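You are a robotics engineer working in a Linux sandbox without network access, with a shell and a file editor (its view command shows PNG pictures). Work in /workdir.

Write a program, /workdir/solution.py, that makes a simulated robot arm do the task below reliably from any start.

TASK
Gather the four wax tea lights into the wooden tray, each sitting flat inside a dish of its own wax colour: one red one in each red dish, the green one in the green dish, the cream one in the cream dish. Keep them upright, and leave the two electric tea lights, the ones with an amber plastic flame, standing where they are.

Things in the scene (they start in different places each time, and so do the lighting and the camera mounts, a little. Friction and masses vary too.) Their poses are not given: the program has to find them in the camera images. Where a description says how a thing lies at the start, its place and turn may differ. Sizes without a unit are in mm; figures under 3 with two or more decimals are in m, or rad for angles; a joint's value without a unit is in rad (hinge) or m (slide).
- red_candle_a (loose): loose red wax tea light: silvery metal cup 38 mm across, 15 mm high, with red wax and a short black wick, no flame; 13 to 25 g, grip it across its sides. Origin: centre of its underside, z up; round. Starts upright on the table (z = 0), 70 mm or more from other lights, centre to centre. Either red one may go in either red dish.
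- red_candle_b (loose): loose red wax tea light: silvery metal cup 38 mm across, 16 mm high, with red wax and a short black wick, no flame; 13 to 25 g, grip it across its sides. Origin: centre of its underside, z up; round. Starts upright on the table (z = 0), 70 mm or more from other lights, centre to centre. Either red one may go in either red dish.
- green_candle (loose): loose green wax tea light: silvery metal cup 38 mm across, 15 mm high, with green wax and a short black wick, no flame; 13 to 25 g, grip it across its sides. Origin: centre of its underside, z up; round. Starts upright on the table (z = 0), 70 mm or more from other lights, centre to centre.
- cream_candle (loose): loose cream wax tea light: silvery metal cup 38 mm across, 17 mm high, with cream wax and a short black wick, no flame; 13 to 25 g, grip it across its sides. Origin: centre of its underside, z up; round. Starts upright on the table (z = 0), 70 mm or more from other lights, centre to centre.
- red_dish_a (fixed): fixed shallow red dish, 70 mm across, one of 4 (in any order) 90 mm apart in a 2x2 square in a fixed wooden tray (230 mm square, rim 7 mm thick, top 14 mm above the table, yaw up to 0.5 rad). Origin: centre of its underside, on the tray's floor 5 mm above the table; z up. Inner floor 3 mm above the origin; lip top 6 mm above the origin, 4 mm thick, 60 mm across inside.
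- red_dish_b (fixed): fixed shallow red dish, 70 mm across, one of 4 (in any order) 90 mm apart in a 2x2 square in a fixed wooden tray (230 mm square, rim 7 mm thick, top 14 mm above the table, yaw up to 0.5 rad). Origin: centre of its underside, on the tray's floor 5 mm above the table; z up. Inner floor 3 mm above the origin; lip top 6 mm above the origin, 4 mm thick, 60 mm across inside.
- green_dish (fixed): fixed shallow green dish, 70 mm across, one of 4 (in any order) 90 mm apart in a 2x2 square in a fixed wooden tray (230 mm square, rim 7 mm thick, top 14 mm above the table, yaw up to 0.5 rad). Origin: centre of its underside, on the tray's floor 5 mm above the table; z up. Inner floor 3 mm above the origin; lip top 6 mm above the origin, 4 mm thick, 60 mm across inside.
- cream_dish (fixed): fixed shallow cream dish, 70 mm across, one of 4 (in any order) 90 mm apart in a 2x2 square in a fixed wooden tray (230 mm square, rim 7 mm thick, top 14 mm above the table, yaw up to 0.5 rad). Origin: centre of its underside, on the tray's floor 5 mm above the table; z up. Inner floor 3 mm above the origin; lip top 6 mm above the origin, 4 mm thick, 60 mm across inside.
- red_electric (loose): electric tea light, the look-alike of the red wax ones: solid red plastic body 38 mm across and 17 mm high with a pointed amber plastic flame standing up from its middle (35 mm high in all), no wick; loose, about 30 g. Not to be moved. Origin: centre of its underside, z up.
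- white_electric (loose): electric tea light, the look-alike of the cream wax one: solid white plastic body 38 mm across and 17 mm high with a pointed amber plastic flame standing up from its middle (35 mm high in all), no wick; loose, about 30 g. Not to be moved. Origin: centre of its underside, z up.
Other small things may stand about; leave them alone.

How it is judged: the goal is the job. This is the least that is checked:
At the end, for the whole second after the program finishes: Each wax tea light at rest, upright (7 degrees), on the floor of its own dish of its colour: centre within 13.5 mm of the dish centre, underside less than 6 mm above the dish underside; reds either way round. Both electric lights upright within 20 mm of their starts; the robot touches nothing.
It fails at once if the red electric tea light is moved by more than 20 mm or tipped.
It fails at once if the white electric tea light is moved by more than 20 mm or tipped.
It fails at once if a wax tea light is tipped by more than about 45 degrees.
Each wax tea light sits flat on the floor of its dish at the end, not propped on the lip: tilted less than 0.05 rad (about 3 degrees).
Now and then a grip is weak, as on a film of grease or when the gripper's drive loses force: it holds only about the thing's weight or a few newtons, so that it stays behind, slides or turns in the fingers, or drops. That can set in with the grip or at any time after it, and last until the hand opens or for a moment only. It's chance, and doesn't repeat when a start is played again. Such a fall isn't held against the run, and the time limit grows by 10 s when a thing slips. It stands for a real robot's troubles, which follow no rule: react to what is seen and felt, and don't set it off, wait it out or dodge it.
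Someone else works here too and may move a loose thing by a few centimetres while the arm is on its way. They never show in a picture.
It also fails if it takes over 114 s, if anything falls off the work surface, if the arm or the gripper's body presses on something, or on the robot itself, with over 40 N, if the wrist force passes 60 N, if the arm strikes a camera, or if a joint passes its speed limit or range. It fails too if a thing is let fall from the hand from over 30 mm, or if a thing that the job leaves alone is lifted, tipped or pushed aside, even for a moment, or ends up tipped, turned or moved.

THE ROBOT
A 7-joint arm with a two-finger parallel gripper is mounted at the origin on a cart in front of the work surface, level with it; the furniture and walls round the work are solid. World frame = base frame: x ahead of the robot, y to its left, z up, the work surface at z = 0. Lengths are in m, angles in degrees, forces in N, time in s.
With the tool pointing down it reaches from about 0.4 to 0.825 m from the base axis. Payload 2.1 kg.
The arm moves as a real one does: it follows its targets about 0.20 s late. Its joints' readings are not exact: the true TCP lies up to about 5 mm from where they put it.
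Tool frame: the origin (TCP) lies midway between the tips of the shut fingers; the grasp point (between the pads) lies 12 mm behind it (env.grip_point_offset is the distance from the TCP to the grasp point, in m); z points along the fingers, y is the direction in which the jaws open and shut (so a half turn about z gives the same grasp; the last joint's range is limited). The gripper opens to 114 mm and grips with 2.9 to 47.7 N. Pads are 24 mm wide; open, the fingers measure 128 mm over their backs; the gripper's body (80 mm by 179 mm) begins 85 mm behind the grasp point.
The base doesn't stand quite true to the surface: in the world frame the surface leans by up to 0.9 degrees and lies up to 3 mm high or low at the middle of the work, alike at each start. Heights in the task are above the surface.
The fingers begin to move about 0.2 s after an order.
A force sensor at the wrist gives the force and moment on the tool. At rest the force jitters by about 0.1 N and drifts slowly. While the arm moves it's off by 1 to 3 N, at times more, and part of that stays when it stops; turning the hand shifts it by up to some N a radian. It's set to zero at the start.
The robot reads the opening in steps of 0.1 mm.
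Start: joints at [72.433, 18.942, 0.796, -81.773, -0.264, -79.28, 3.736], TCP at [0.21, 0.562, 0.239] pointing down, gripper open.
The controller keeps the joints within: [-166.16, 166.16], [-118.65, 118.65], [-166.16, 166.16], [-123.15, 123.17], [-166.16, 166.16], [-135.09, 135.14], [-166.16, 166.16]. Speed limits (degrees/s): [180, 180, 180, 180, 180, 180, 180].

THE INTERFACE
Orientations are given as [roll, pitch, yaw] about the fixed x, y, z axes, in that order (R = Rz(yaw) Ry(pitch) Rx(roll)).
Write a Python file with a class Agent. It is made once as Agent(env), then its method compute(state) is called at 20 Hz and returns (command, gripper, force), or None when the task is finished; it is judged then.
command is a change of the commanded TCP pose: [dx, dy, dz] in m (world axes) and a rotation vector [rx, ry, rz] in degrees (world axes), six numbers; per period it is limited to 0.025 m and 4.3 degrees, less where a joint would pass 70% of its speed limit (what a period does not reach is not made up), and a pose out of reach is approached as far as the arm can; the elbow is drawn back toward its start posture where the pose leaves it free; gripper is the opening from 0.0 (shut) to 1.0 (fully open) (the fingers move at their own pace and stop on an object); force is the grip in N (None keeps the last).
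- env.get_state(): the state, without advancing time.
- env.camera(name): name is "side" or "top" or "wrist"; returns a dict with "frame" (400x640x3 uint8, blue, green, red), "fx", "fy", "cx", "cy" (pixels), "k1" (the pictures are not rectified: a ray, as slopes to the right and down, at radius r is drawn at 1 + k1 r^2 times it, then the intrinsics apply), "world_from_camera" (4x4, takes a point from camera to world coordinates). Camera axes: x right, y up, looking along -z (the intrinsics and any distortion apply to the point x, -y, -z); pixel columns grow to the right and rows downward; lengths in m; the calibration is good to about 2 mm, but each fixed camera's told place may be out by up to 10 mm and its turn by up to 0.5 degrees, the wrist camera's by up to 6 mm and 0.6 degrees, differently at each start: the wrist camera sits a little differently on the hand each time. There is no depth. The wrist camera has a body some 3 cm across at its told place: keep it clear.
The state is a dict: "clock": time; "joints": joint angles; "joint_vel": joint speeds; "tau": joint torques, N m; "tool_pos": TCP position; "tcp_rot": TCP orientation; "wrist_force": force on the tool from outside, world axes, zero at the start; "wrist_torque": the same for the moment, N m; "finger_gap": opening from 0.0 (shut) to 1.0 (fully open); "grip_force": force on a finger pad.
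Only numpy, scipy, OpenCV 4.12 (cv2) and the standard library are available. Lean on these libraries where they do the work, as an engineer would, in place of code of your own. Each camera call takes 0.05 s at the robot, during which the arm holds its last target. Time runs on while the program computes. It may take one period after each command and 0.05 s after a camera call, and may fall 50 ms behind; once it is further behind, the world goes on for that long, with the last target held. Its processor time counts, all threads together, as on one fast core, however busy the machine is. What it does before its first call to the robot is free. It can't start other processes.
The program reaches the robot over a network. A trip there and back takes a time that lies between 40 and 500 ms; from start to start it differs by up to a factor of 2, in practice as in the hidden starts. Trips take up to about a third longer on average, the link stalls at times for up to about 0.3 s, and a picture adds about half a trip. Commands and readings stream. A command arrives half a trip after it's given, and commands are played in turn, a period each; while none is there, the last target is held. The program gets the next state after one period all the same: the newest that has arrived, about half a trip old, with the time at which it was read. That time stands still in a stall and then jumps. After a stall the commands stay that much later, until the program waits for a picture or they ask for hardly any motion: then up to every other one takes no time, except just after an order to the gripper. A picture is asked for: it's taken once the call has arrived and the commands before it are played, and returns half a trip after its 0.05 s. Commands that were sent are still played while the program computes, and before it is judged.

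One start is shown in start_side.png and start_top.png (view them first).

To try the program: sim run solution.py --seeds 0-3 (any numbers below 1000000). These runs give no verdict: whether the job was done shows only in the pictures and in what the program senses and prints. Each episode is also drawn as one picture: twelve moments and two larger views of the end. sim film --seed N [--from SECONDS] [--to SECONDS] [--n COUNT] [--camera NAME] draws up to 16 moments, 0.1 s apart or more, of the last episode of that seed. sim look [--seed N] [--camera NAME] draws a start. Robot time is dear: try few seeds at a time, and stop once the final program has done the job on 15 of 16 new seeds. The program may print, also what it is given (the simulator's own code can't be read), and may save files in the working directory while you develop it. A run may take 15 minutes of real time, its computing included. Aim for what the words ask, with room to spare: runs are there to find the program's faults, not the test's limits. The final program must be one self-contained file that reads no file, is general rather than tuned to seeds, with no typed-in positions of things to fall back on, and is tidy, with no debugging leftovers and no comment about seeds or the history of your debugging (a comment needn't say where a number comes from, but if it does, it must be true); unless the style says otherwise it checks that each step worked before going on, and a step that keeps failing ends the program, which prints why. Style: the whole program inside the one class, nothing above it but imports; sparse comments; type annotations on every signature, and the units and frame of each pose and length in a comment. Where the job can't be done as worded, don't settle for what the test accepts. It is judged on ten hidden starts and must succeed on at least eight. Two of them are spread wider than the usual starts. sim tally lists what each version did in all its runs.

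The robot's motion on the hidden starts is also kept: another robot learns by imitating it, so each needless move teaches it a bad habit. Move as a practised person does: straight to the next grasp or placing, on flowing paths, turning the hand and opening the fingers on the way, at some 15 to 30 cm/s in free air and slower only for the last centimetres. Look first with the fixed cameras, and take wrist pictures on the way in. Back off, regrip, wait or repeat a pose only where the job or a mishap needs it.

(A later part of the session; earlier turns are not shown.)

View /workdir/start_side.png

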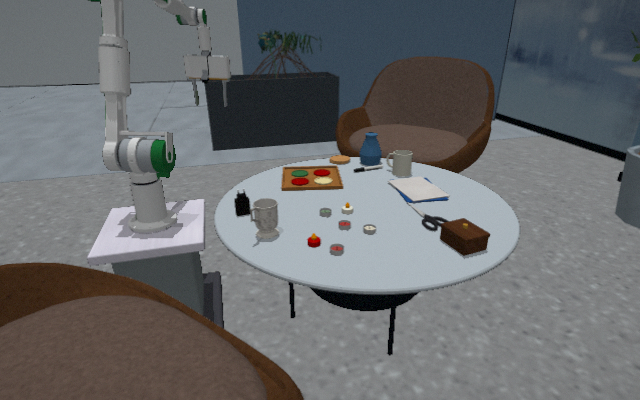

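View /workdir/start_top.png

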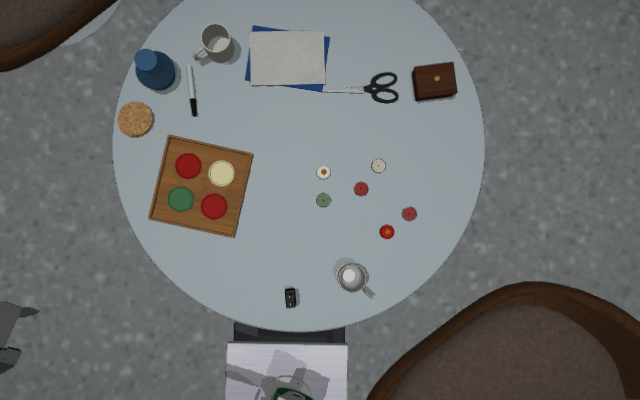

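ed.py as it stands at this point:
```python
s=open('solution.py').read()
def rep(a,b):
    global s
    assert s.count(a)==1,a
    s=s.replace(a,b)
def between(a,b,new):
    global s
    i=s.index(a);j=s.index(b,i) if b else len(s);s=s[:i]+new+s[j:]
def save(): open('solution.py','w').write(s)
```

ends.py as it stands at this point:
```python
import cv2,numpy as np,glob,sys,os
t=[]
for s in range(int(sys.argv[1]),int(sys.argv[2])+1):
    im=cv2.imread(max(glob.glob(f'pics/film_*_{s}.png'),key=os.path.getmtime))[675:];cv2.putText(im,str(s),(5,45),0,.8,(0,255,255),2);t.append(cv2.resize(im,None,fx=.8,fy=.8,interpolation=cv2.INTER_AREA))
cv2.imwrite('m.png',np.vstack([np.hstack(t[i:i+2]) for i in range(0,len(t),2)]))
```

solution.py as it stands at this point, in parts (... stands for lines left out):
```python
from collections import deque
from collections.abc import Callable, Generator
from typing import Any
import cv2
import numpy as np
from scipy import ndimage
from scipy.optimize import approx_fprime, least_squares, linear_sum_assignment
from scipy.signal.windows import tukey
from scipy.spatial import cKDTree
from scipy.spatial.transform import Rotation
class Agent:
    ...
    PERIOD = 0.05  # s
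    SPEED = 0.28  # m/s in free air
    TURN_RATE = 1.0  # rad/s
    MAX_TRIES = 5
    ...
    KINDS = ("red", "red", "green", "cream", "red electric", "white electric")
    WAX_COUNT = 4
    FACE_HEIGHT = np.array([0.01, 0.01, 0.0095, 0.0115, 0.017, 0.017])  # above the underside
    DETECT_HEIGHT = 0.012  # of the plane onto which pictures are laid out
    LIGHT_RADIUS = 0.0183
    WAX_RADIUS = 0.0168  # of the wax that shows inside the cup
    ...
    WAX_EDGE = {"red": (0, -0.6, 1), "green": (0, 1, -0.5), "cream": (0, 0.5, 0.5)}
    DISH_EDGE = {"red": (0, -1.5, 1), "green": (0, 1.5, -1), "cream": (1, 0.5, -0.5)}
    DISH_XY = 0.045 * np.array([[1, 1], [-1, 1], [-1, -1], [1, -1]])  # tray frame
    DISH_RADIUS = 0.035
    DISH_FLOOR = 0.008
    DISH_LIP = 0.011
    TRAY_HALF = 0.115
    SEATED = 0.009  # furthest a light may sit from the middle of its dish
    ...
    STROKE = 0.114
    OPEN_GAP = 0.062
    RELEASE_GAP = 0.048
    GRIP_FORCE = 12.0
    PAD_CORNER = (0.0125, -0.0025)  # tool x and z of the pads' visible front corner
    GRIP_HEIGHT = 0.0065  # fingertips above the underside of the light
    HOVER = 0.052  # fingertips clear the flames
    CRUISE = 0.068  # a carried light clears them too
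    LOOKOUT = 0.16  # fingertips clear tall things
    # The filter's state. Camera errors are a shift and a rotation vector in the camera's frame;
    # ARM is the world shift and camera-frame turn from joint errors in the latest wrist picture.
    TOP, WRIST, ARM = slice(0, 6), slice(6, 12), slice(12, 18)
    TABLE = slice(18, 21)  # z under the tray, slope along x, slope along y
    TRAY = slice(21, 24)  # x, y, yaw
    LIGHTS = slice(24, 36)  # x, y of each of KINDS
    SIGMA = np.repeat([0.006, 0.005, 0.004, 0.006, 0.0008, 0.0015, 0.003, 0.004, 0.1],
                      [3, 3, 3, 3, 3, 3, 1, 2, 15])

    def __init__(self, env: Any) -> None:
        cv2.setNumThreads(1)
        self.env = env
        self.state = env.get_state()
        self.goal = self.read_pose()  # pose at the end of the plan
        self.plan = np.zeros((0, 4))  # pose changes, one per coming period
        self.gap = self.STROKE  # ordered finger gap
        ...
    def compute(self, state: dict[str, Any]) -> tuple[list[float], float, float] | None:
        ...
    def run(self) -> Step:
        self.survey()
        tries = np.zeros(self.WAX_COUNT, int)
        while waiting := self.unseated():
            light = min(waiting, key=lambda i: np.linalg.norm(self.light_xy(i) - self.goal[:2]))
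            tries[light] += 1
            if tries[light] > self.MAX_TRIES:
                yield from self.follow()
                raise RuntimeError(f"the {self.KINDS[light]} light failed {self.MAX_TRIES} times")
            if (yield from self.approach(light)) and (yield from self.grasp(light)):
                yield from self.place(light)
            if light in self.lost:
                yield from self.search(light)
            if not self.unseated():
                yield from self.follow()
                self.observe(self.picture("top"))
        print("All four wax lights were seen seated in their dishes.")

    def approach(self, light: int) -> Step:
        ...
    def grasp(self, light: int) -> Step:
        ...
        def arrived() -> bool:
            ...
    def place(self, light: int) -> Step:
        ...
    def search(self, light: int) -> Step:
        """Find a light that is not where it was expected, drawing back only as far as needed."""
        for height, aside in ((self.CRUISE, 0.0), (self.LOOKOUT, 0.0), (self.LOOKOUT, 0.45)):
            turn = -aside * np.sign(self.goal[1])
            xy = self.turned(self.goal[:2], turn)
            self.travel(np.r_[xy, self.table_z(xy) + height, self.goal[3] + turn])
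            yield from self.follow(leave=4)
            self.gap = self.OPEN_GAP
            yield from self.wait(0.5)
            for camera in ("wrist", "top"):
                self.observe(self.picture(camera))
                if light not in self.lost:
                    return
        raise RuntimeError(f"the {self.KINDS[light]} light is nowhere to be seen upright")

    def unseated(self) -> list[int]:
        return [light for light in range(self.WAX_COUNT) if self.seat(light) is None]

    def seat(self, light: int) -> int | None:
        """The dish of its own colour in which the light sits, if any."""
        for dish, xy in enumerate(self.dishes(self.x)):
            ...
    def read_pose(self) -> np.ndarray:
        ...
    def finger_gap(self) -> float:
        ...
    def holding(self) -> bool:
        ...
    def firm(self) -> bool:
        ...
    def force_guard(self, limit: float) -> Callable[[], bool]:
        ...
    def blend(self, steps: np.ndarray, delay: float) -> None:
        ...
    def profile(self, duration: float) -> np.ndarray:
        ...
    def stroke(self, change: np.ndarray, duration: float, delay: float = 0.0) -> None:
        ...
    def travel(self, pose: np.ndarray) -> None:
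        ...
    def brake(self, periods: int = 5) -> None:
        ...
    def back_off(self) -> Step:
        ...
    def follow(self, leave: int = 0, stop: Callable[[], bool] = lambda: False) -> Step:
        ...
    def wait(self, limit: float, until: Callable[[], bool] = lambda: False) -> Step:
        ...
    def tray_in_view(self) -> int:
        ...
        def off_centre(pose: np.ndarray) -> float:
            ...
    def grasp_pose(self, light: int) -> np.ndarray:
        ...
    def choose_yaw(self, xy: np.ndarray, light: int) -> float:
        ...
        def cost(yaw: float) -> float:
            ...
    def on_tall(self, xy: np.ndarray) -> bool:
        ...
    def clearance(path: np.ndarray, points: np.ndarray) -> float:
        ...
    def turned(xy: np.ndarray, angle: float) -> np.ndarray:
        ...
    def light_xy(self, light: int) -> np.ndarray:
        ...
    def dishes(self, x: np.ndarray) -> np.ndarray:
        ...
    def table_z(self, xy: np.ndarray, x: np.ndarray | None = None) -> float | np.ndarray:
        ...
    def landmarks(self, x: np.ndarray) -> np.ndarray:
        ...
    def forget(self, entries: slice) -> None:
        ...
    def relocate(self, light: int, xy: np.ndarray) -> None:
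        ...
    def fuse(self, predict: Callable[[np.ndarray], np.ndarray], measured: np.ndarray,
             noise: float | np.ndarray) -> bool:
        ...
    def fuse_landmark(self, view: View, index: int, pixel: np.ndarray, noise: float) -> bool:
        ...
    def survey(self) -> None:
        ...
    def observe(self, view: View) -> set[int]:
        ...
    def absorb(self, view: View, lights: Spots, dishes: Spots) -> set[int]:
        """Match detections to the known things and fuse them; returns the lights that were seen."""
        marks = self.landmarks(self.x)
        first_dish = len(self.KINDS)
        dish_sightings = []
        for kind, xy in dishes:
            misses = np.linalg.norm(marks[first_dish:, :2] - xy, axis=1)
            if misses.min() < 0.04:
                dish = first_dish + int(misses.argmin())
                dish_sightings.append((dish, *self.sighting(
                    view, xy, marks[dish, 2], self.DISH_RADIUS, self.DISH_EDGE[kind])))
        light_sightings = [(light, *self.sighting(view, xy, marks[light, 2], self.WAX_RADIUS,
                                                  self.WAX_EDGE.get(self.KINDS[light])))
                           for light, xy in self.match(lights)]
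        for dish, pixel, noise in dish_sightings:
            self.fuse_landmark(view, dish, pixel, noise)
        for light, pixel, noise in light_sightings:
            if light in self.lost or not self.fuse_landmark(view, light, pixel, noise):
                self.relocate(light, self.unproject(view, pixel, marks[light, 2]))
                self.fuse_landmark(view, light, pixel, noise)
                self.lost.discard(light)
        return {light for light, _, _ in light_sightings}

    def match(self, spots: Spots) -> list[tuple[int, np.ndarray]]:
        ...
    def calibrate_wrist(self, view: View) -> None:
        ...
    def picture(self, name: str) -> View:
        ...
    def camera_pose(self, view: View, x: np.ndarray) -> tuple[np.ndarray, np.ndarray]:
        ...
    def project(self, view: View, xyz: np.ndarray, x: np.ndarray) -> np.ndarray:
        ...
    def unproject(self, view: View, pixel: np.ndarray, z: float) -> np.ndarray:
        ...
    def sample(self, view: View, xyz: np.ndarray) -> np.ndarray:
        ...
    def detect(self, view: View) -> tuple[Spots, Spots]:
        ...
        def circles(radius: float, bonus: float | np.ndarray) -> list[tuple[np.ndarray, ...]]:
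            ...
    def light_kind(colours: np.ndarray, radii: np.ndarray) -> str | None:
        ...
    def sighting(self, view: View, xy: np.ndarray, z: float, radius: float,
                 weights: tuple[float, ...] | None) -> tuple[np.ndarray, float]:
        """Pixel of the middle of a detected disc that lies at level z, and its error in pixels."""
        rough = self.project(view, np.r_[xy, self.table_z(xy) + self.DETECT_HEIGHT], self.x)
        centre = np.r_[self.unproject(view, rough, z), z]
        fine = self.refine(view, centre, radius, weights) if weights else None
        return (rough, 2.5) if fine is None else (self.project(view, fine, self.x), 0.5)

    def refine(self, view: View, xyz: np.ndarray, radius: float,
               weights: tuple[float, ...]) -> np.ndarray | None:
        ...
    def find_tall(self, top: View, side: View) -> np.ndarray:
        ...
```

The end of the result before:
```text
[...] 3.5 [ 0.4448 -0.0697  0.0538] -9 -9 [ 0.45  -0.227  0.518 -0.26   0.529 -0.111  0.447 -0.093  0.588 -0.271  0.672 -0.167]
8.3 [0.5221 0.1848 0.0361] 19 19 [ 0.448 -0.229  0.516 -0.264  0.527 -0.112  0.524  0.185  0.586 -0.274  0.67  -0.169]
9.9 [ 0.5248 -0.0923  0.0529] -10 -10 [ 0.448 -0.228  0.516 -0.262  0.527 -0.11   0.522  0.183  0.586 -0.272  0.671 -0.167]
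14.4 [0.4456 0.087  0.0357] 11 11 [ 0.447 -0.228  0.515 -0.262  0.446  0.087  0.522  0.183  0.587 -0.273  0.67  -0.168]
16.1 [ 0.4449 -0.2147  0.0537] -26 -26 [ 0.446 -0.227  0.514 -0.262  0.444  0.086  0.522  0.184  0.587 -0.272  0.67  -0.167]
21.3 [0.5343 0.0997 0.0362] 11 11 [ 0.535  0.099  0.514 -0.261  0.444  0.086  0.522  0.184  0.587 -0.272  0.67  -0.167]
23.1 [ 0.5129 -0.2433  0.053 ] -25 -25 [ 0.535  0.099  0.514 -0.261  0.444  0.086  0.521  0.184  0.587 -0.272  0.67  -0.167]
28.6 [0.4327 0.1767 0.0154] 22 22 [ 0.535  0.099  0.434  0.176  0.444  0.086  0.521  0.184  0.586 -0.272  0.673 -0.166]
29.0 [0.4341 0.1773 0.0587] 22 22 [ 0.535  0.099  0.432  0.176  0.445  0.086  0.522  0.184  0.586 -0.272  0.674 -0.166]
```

```bash
cd /workdir; python3 - <<'E'
from ed import *
rep('''            if not self.unseated():
                yield from self.follow()
                self.observe(self.picture("top"))
''','''        yield from self.follow()
''')
rep('''        while waiting := self.unseated():''','''        while waiting := [i for i in range(self.WAX_COUNT) if self.seat(i) is None]:''')
between("    def unseated(","    def seat(","")
rep('''            for camera in ("wrist", "top"):
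''','''            for camera in ("wrist", "top") if aside else ("wrist",):
''')
rep('''            if light in self.lost or not self.fuse_landmark(view, light, pixel, noise):
                self.relocate''','''            if light not in self.lost and self.fuse_landmark(view, light, pixel, noise):
                continue
            # A rough glimpse is not enough to unseat a light.
            if light in self.lost or noise == self.FINE or self.seat(light) is None:
                self.relocate''')
rep("        return (rough, 2.5) if fine is None else (self.project(view, fine, self.x), 0.5)","        if fine is None:\n            return rough, self.ROUGH\n        return self.project(view, fine, self.x), self.FINE")
rep("[3, 3, 3, 3, 3, 3, 1, 2, 15])\n","[3, 3, 3, 3, 3, 3, 1, 2, 15])\n    FINE, ROUGH = 0.5, 2.5  # error of a sighting, pixels\n")
save()
E
awk 'length>100' solution.py; sim run solution.py --seeds 2000-2007; python3 ends.py 2000 2007
```

View /workdir/m.png

```text
seed 2000: ran (34.58 s, 0.11 s of it while the program computed)
  peaks (forces smoothed over 0.04 s; joint_speed as a share of its limit): {'wrist_N': 9.08, 'joint_speed': 0.18}; upsets: ['red_candle_a was moved 18 mm at 3.0 s']
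  printed:
    All four wax lights were seen seated in their dishes.
seed 2001: ran (33.9 s, 0.11 s of it while the program computed)
  peaks (forces smoothed over 0.04 s; joint_speed as a share of its limit): {'wrist_N': 6.19, 'joint_speed': 0.19}
  printed:
    All four wax lights were seen seated in their dishes.
seed 2002: ran (30.55 s, 0.1 s of it while the program computed)
  peaks (forces smoothed over 0.04 s; joint_speed as a share of its limit): {'wrist_N': 9.35, 'joint_speed': 0.16}
  printed:
    All four wax lights were seen seated in their dishes.
seed 2003: ran (33.5 s, 0.09 s of it while the program computed)
  peaks (forces smoothed over 0.04 s; joint_speed as a share of its limit): {'wrist_N': 9.08, 'joint_speed': 0.2}
  printed:
    All four wax lights were seen seated in their dishes.
seed 2004: ran (34.23 s, 0.07 s of it while the program computed)
  peaks (forces smoothed over 0.04 s; joint_speed as a share of its limit): {'wrist_N': 7.65, 'joint_speed': 0.19}; upsets: ['red_candle_a was moved 35 mm at 3.2 s']
  printed:
    All four wax lights were seen seated in their dishes.
seed 2005: ran (33.98 s, 0.11 s of it while the program computed)
  peaks (forces smoothed over 0.04 s; joint_speed as a share of its limit): {'wrist_N': 7.96, 'joint_speed': 0.18}; upsets: ['red_candle_a was moved 27 mm at 3.6 s']
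  printed:
    All four wax lights were seen seated in their dishes.
seed 2006: ran (34.05 s, 0.11 s of it while the program computed)
  peaks (forces smoothed over 0.04 s; joint_speed as a share of its limit): {'wrist_N': 9.93, 'joint_speed': 0.17}; upsets: ['red_candle_a was moved 24 mm at 3.6 s']
  printed:
    All four wax lights were seen seated in their dishes.
seed 2007: ran (32.87 s, 0.1 s of it while the program computed)
  peaks (forces smoothed over 0.04 s; joint_speed as a share of its limit): {'wrist_N': 11.37, 'joint_speed': 0.26}; upsets: ['red_candle_a was moved 34 mm at 3.7 s']
  printed:
    All four wax lights were seen seated in their dishes.
seed 2000 drawn, picture: /workdir/pics/film_33_2000.png
seed 2001 drawn, picture: /workdir/pics/film_33_2001.png
seed 2002 drawn, picture: /workdir/pics/film_33_2002.png
seed 2003 drawn, picture: /workdir/pics/film_33_2003.png
seed 2004 drawn, picture: /workdir/pics/film_33_2004.png
seed 2005 drawn, picture: /workdir/pics/film_33_2005.png
seed 2006 drawn, picture: /workdir/pics/film_33_2006.png
seed 2007 drawn, picture: /workdir/pics/film_33_2007.png
8 run
```

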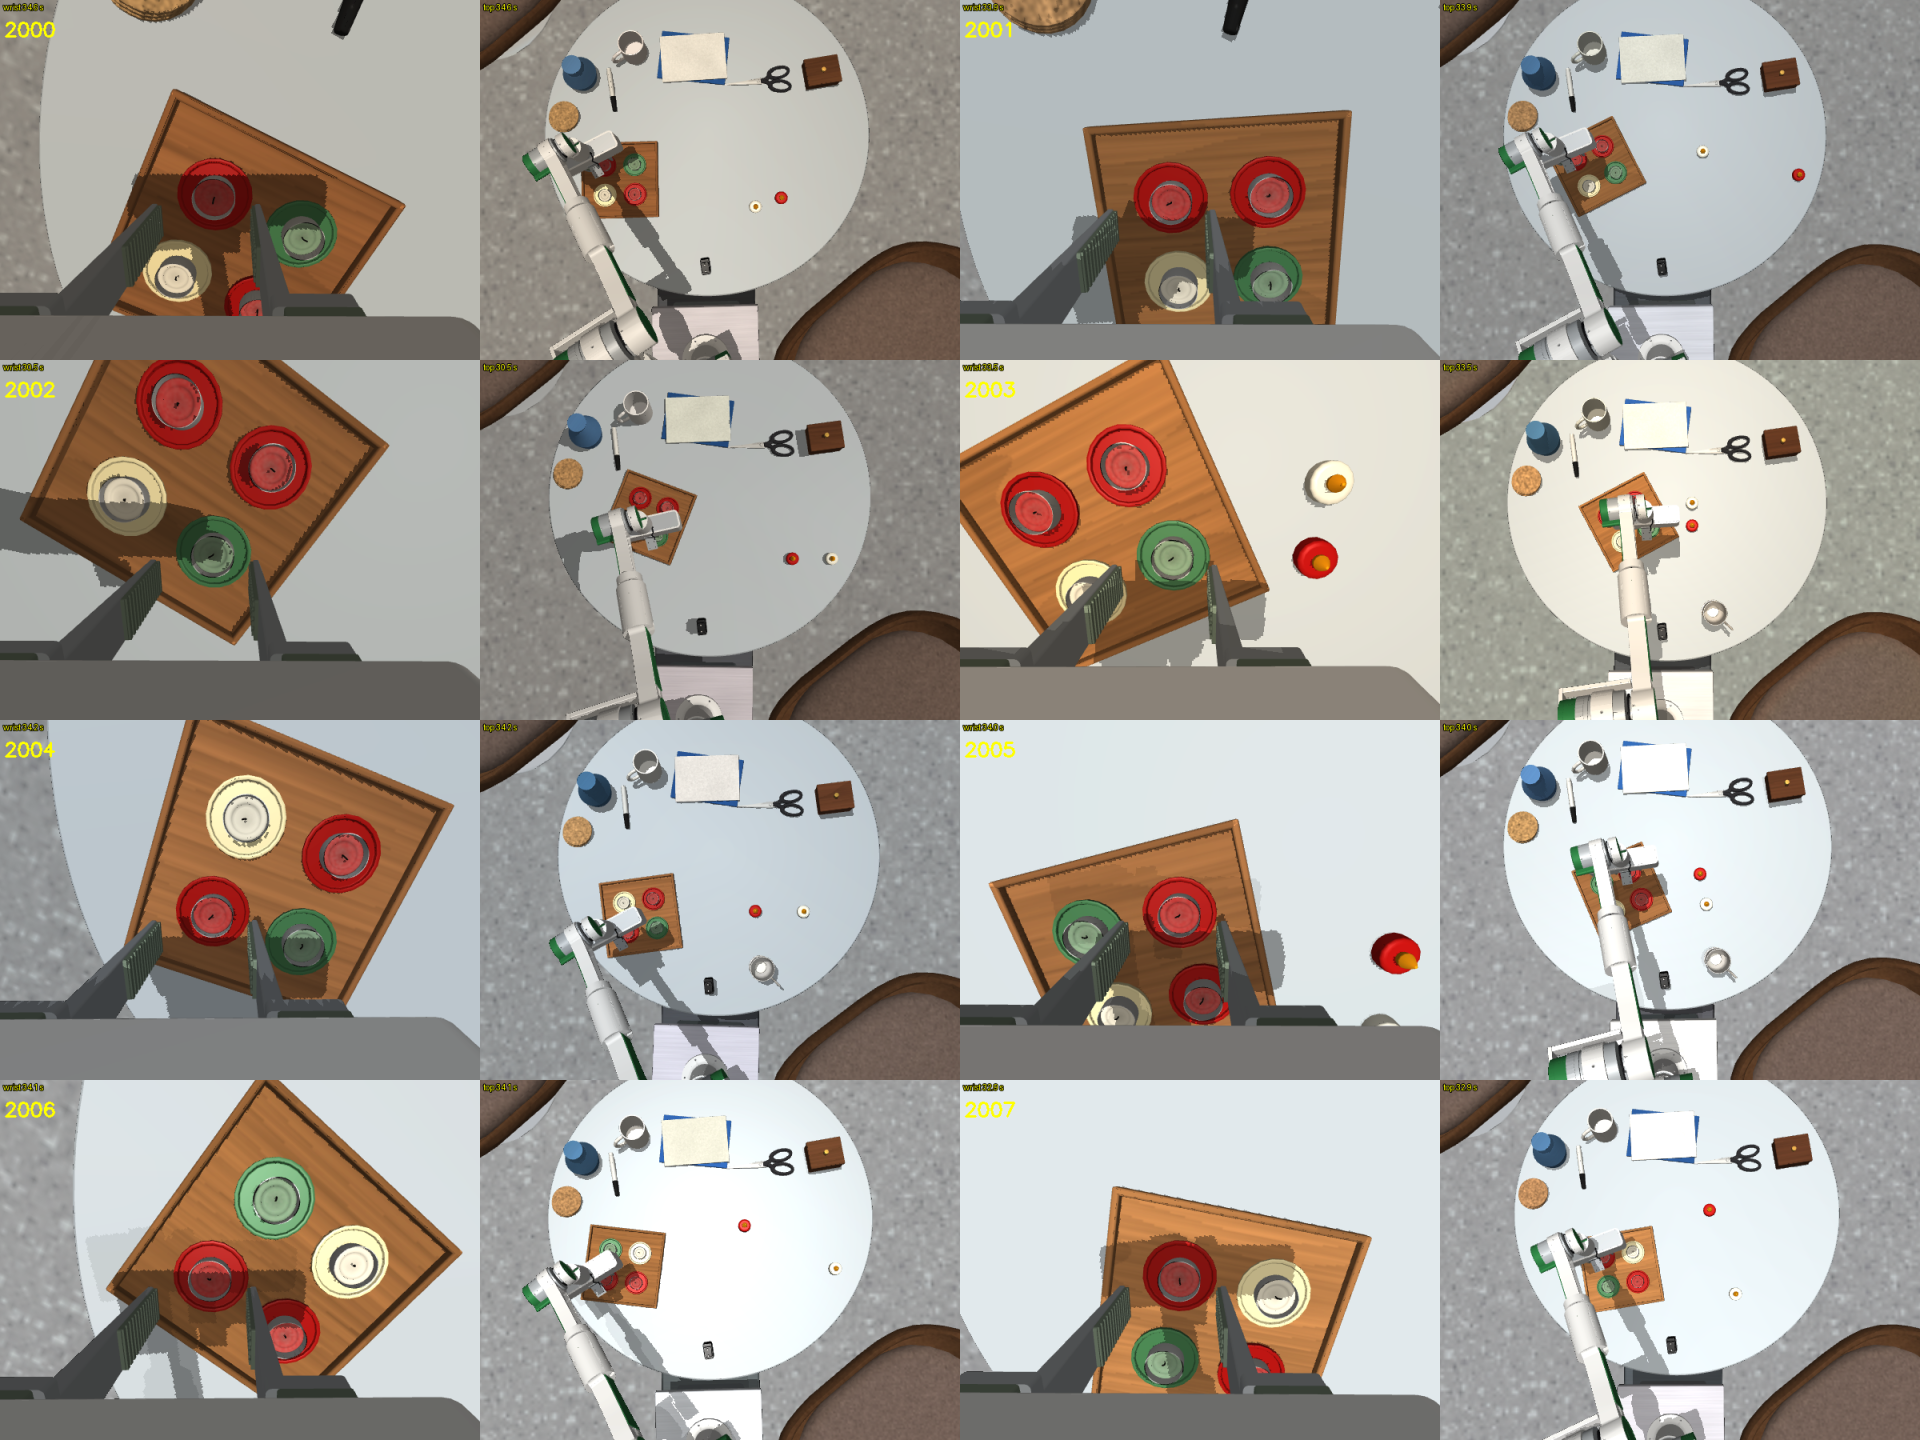

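```bash
cd /workdir; sim run solution.py --seeds 2008-2015 | grep -v drawn; python3 ends.py 2008 2015; sim tally
```

View /workdir/m.png

```text
seed 2008: ran (34.12 s, 0.07 s of it while the program computed)
  peaks (forces smoothed over 0.04 s; joint_speed as a share of its limit): {'wrist_N': 8.3, 'joint_speed': 0.18}
  printed:
    All four wax lights were seen seated in their dishes.
seed 2009: ran (37.56 s, 0.1 s of it while the program computed)
  peaks (forces smoothed over 0.04 s; joint_speed as a share of its limit): {'wrist_N': 11.47, 'joint_speed': 0.22}; upsets: ['red_candle_a was moved 31 mm at 3.2 s']
  printed:
    The red light slipped from the fingers.
    All four wax lights were seen seated in their dishes.
seed 2010: ran (36.13 s, 0.11 s of it while the program computed)
  peaks (forces smoothed over 0.04 s; joint_speed as a share of its limit): {'wrist_N': 3.22, 'joint_speed': 0.2}
  printed:
    The red light slipped from the fingers.
    All four wax lights were seen seated in their dishes.
seed 2011: ran (31.0 s, 0.11 s of it while the program computed)
  peaks (forces smoothed over 0.04 s; joint_speed as a share of its limit): {'wrist_N': 10.39, 'joint_speed': 0.2}; upsets: ['red_candle_a was moved 30 mm at 22.3 s']
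  printed:
    The red light or a neighbour has moved.
    All four wax lights were seen seated in their dishes.
seed 2012: ran (32.65 s, 0.09 s of it while the program computed)
  peaks (forces smoothed over 0.04 s; joint_speed as a share of its limit): {'wrist_N': 3.96, 'joint_speed': 0.21}
  printed:
    The cream light or a neighbour has moved.
    All four wax lights were seen seated in their dishes.
seed 2013: ran (29.19 s, 0.09 s of it while the program computed)
  peaks (forces smoothed over 0.04 s; joint_speed as a share of its limit): {'wrist_N': 10.12, 'joint_speed': 0.18}; upsets: ['red_candle_a was moved 24 mm at 3.2 s']
  printed:
    All four wax lights were seen seated in their dishes.
seed 2014: ran (37.14 s, 0.09 s of it while the program computed)
  peaks (forces smoothed over 0.04 s; joint_speed as a share of its limit): {'wrist_N': 9.6, 'joint_speed': 0.18}; upsets: ['red_candle_a was moved 28 mm at 3.8 s']
  printed:
    The red light slipped from the fingers.
    All four wax lights were seen seated in their dishes.
seed 2015: ran (32.34 s, 0.08 s of it while the program computed)
  peaks (forces smoothed over 0.04 s; joint_speed as a share of its limit): {'wrist_N': 14.5, 'joint_speed': 0.19}; upsets: ['red_candle_a was moved 31 mm at 3.4 s']
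  printed:
    The red light or a neighbour has moved.
    All four wax lights were seen seated in their dishes.
8 run
version 1, probe.py: 1 runs, on seeds 4; peak wrist force 2 N, highest fall 0 mm, largest shift of a thing to be left alone 0 mm
version 2, dev.py: 2 runs, on seeds 11,70; peak wrist force 19 N, highest fall 5 mm, largest shift of a thing to be left alone 0 mm
version 3, dev.py: 5 runs, on seeds 15,20,52,71,76; peak wrist force 13 N, highest fall 1 mm, largest shift of a thing to be left alone 0 mm
version 4, dev.py: 4 runs, on seeds 100-103; peak wrist force 9 N, highest fall 1 mm, largest shift of a thing to be left alone 0 mm
version 5, dev.py: 3 runs, on seeds 100,102,104; peak wrist force 28 N, highest fall 35 mm, largest shift of a thing to be left alone 0 mm
version 6, solution.py: 8 runs, on seeds 1000-1007; peak wrist force 20 N, highest fall 0 mm, largest shift of a thing to be left alone 0 mm
version 7, dev.py: 2 runs, on seeds 1002,1005; peak wrist force 8 N, highest fall 0 mm, largest shift of a thing to be left alone 0 mm
version 8, solution.py as it stands: 16 runs, on seeds 2000-2015; peak wrist force 14 N, highest fall 0 mm, largest shift of a thing to be left alone 0 mm
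```

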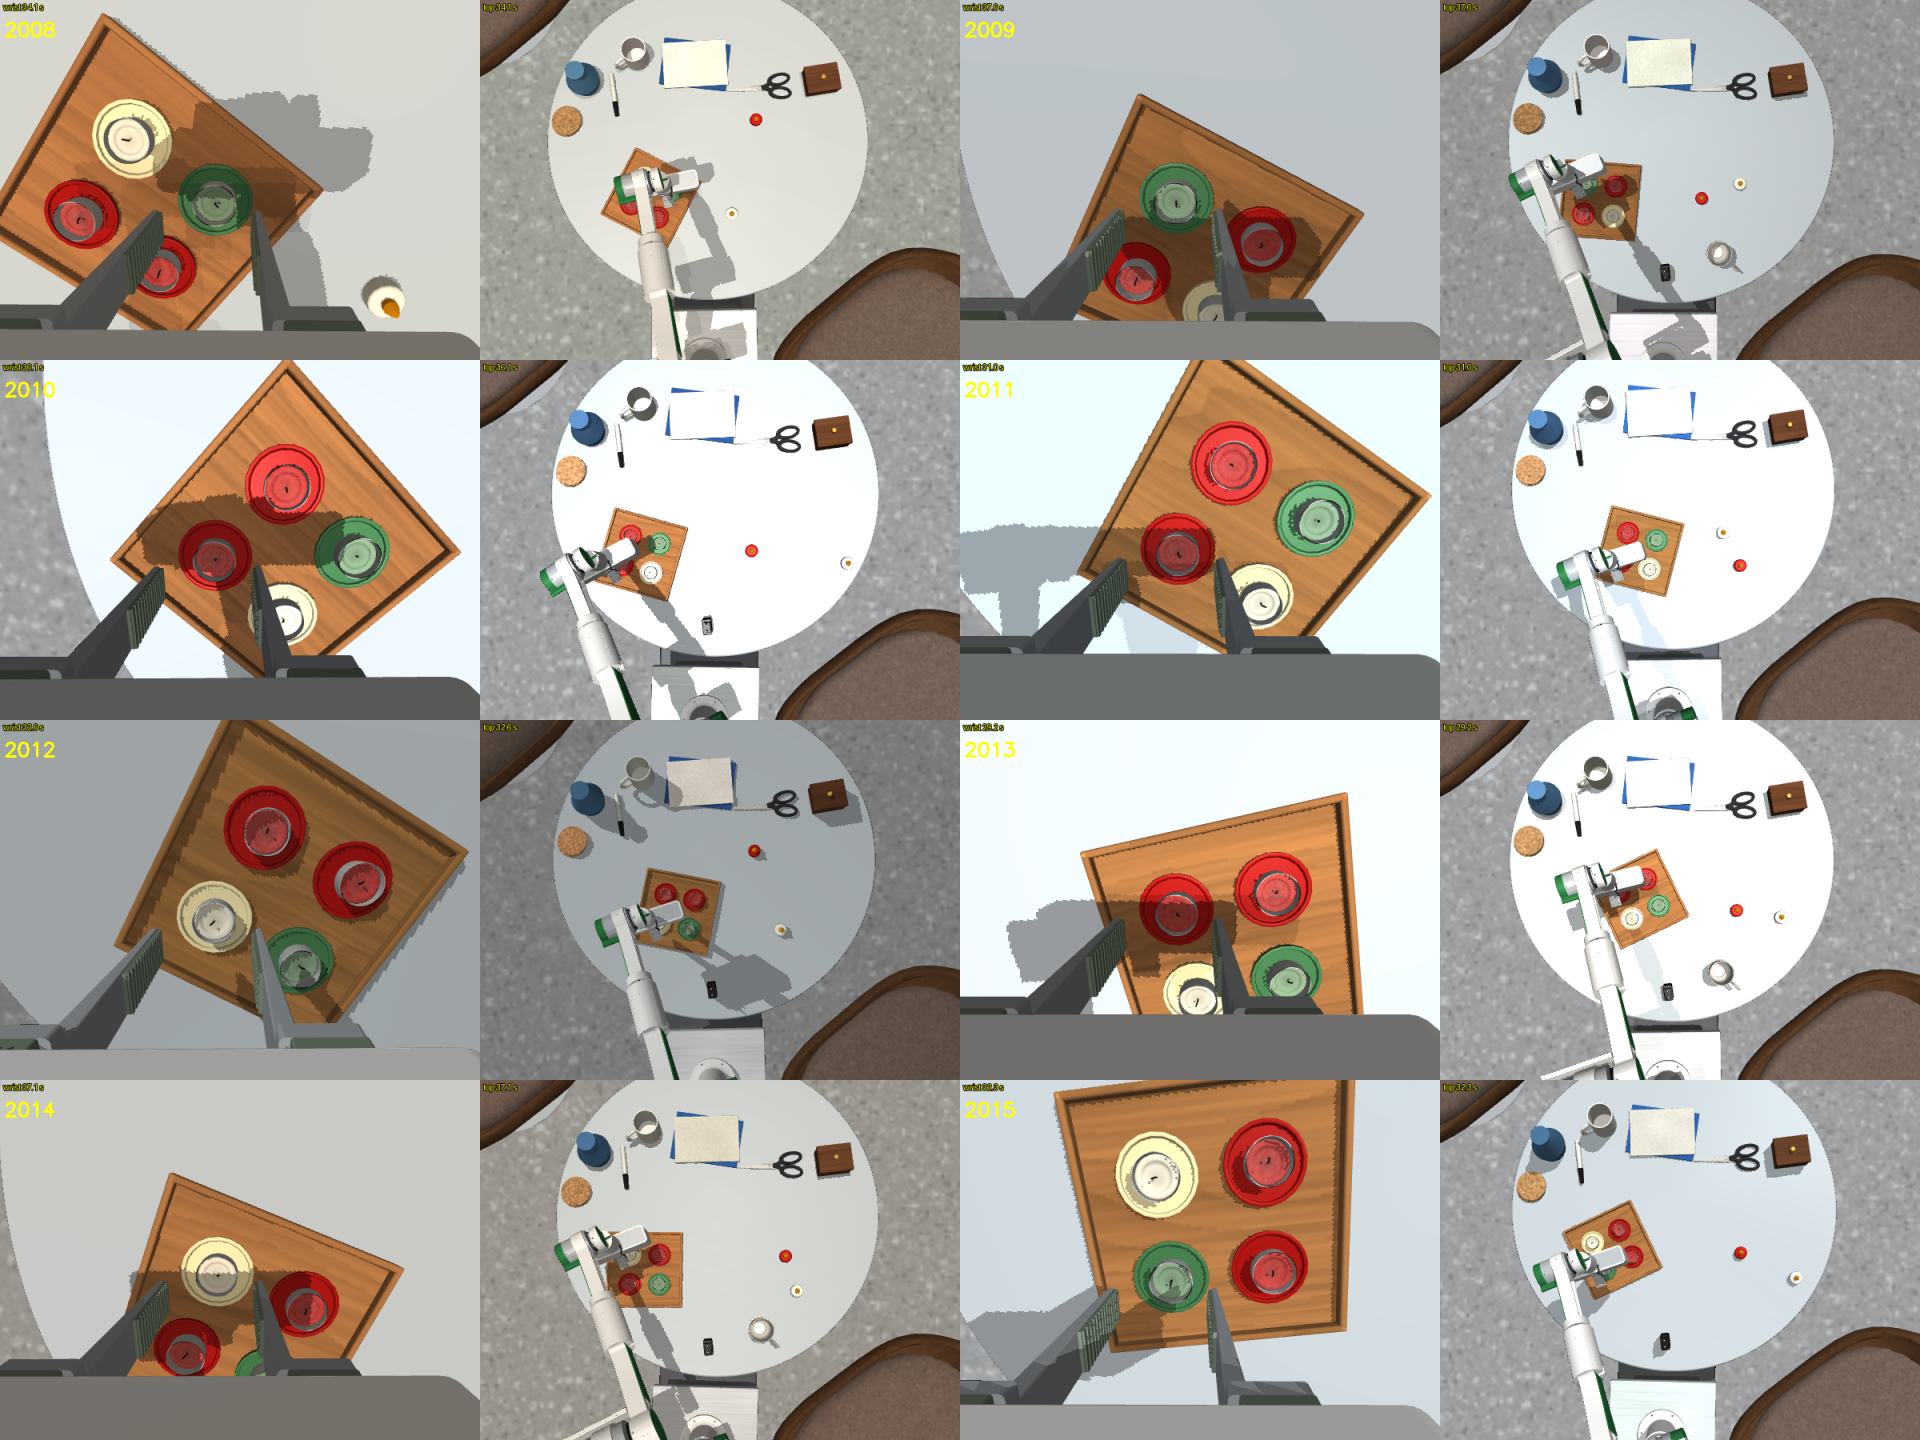

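```bash
cd /workdir; mkdir -p dev_files; mv probe.py dev.py u.py t1.py t2.py off.py an.py cal.py cal2.py mar.py sv.py pl.py ed.py ends.py wrap.txt inj.txt m*.png d looks dev_files/; rm -rf __pycache__; grep -nE 'seed|dbg|open\(|pickle' solution.py; python3 - <<'E'
import ast
t=ast.parse(open('solution.py').read());print([type(n).__name__ for n in t.body])
print([f.name for f in ast.walk(t) if isinstance(f,ast.FunctionDef) and (f.returns is None or any(a.annotation is None and a.arg!='self' for a in f.args.args))])
E
sed -n 14,125p solution.py; sim tally | tail -1
```

```text
['ImportFrom', 'ImportFrom', 'ImportFrom', 'Import', 'Import', 'ImportFrom', 'ImportFrom', 'ImportFrom', 'ImportFrom', 'ImportFrom', 'ClassDef']
[]
class Agent:
    """Puts each wax tea light into a dish of its colour.

    Lengths are in m, angles in rad, forces in N and times in s. Points (xy, xyz) are in the
    world frame unless noted, and heights are above the table. A pose is [x, y, z, yaw] of the
    TCP in the world frame, fingers down. Pixels are (column, row).
    """

    Step = Generator[None, None, Any]  # yields once per control period
    View = dict[str, Any]
    Spots = list[tuple[str, np.ndarray]]  # kind and xy of each detection

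    PERIOD = 0.05  # s
    SPEED = 0.28  # m/s in free air
    TURN_RATE = 1.0  # rad/s
    MAX_TRIES = 5

    # The things: sizes in m, heights in m above the table.
    KINDS = ("red", "red", "green", "cream", "red electric", "white electric")
    WAX_COUNT = 4
    FACE_HEIGHT = np.array([0.01, 0.01, 0.0095, 0.0115, 0.017, 0.017])  # above the underside
    DETECT_HEIGHT = 0.012  # of the plane onto which pictures are laid out
    LIGHT_RADIUS = 0.0183
    WAX_RADIUS = 0.0168  # of the wax that shows inside the cup
    # Weights on blue, green, red that fall sharply at the edge of the wax or of the dish.
    WAX_EDGE = {"red": (0, -0.6, 1), "green": (0, 1, -0.5), "cream": (0, 0.5, 0.5)}
    DISH_EDGE = {"red": (0, -1.5, 1), "green": (0, 1.5, -1), "cream": (1, 0.5, -0.5)}
    DISH_XY = 0.045 * np.array([[1, 1], [-1, 1], [-1, -1], [1, -1]])  # tray frame
    DISH_RADIUS = 0.035
    DISH_FLOOR = 0.008
    DISH_LIP = 0.011
    TRAY_HALF = 0.115
    SEATED = 0.009  # furthest a light may sit from the middle of its dish

    # The hand: gaps and heights in m, force in N.
    STROKE = 0.114
    OPEN_GAP = 0.062
    RELEASE_GAP = 0.048
    GRIP_FORCE = 12.0
    PAD_CORNER = (0.0125, -0.0025)  # tool x and z of the pads' visible front corner
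    GRIP_HEIGHT = 0.0065  # fingertips above the underside of the light
    HOVER = 0.052  # fingertips clear the flames
    CRUISE = 0.068  # a carried light clears them too
    LOOKOUT = 0.16  # fingertips clear tall things

    # The filter's state. Camera errors are a shift and a rotation vector in the camera's frame;
    # ARM is the world shift and camera-frame turn from joint errors in the latest wrist picture.
    TOP, WRIST, ARM = slice(0, 6), slice(6, 12), slice(12, 18)
    TABLE = slice(18, 21)  # z under the tray, slope along x, slope along y
    TRAY = slice(21, 24)  # x, y, yaw
    LIGHTS = slice(24, 36)  # x, y of each of KINDS
    SIGMA = np.repeat([0.006, 0.005, 0.004, 0.006, 0.0008, 0.0015, 0.003, 0.004, 0.1],
                      [3, 3, 3, 3, 3, 3, 1, 2, 15])
    FINE, ROUGH = 0.5, 2.5  # error of a sighting, pixels

    def __init__(self, env: Any) -> None:
        cv2.setNumThreads(1)
        self.env = env
        self.state = env.get_state()
        self.goal = self.read_pose()  # pose at the end of the plan
        self.plan = np.zeros((0, 4))  # pose changes, one per coming period
        self.gap = self.STROKE  # ordered finger gap
        self.recent_force: deque[float] = deque(maxlen=20)  # upward, on the tool
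        self.x = np.zeros(len(self.SIGMA))
        self.cov = np.diag(self.SIGMA ** 2)
        self.support = np.zeros(len(self.KINDS))  # height of each light's underside
        self.lost: set[int] = set()
        self.dish_kinds: list[str] = []
        self.tall = np.zeros((0, 2))  # xy of things that could meet the gripper's body
        self.job = self.run()

    def compute(self, state: dict[str, Any]) -> tuple[list[float], float, float] | None:
        self.state = state
        self.recent_force.append(state["wrist_force"][2])
        try:
            next(self.job)
        except StopIteration:
            return None
        except RuntimeError as reason:
            print(f"Stopped: {reason}")
            return None
        dx, dy, dz, dyaw = self.plan[0] if len(self.plan) else np.zeros(4)
        self.plan = self.plan[1:]
        return [dx, dy, dz, 0.0, 0.0, np.degrees(dyaw)], self.gap / self.STROKE, self.GRIP_FORCE

    # The job

    def run(self) -> Step:
        self.survey()
        tries = np.zeros(self.WAX_COUNT, int)
        while waiting := [i for i in range(self.WAX_COUNT) if self.seat(i) is None]:
            light = min(waiting, key=lambda i: np.linalg.norm(self.light_xy(i) - self.goal[:2]))
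            tries[light] += 1
            if tries[light] > self.MAX_TRIES:
                yield from self.follow()
                raise RuntimeError(f"the {self.KINDS[light]} light failed {self.MAX_TRIES} times")
            if (yield from self.approach(light)) and (yield from self.grasp(light)):
                yield from self.place(light)
            if light in self.lost:
                yield from self.search(light)
        yield from self.follow()
        print("All four wax lights were seen seated in their dishes.")

    def approach(self, light: int) -> Step:
        """Hover over the light; true once a wrist picture shows it between the fingers."""
        self.gap = self.OPEN_GAP
        from_afar = self.goal[2] > self.table_z(self.goal[:2]) + self.LOOKOUT + 0.02
        self.travel(self.grasp_pose(light))
        if from_afar:
            # A picture of the tray on the way in fixes its place and the table's height.
            yield from self.follow(leave=max(self.tray_in_view(), 15))
            self.observe(self.picture("wrist"))
version 8, solution.py as it stands: 16 runs, on seeds 2000-2015; peak wrist force 14 N, highest fall 0 mm, largest shift of a thing to be left alone 0 mm
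```

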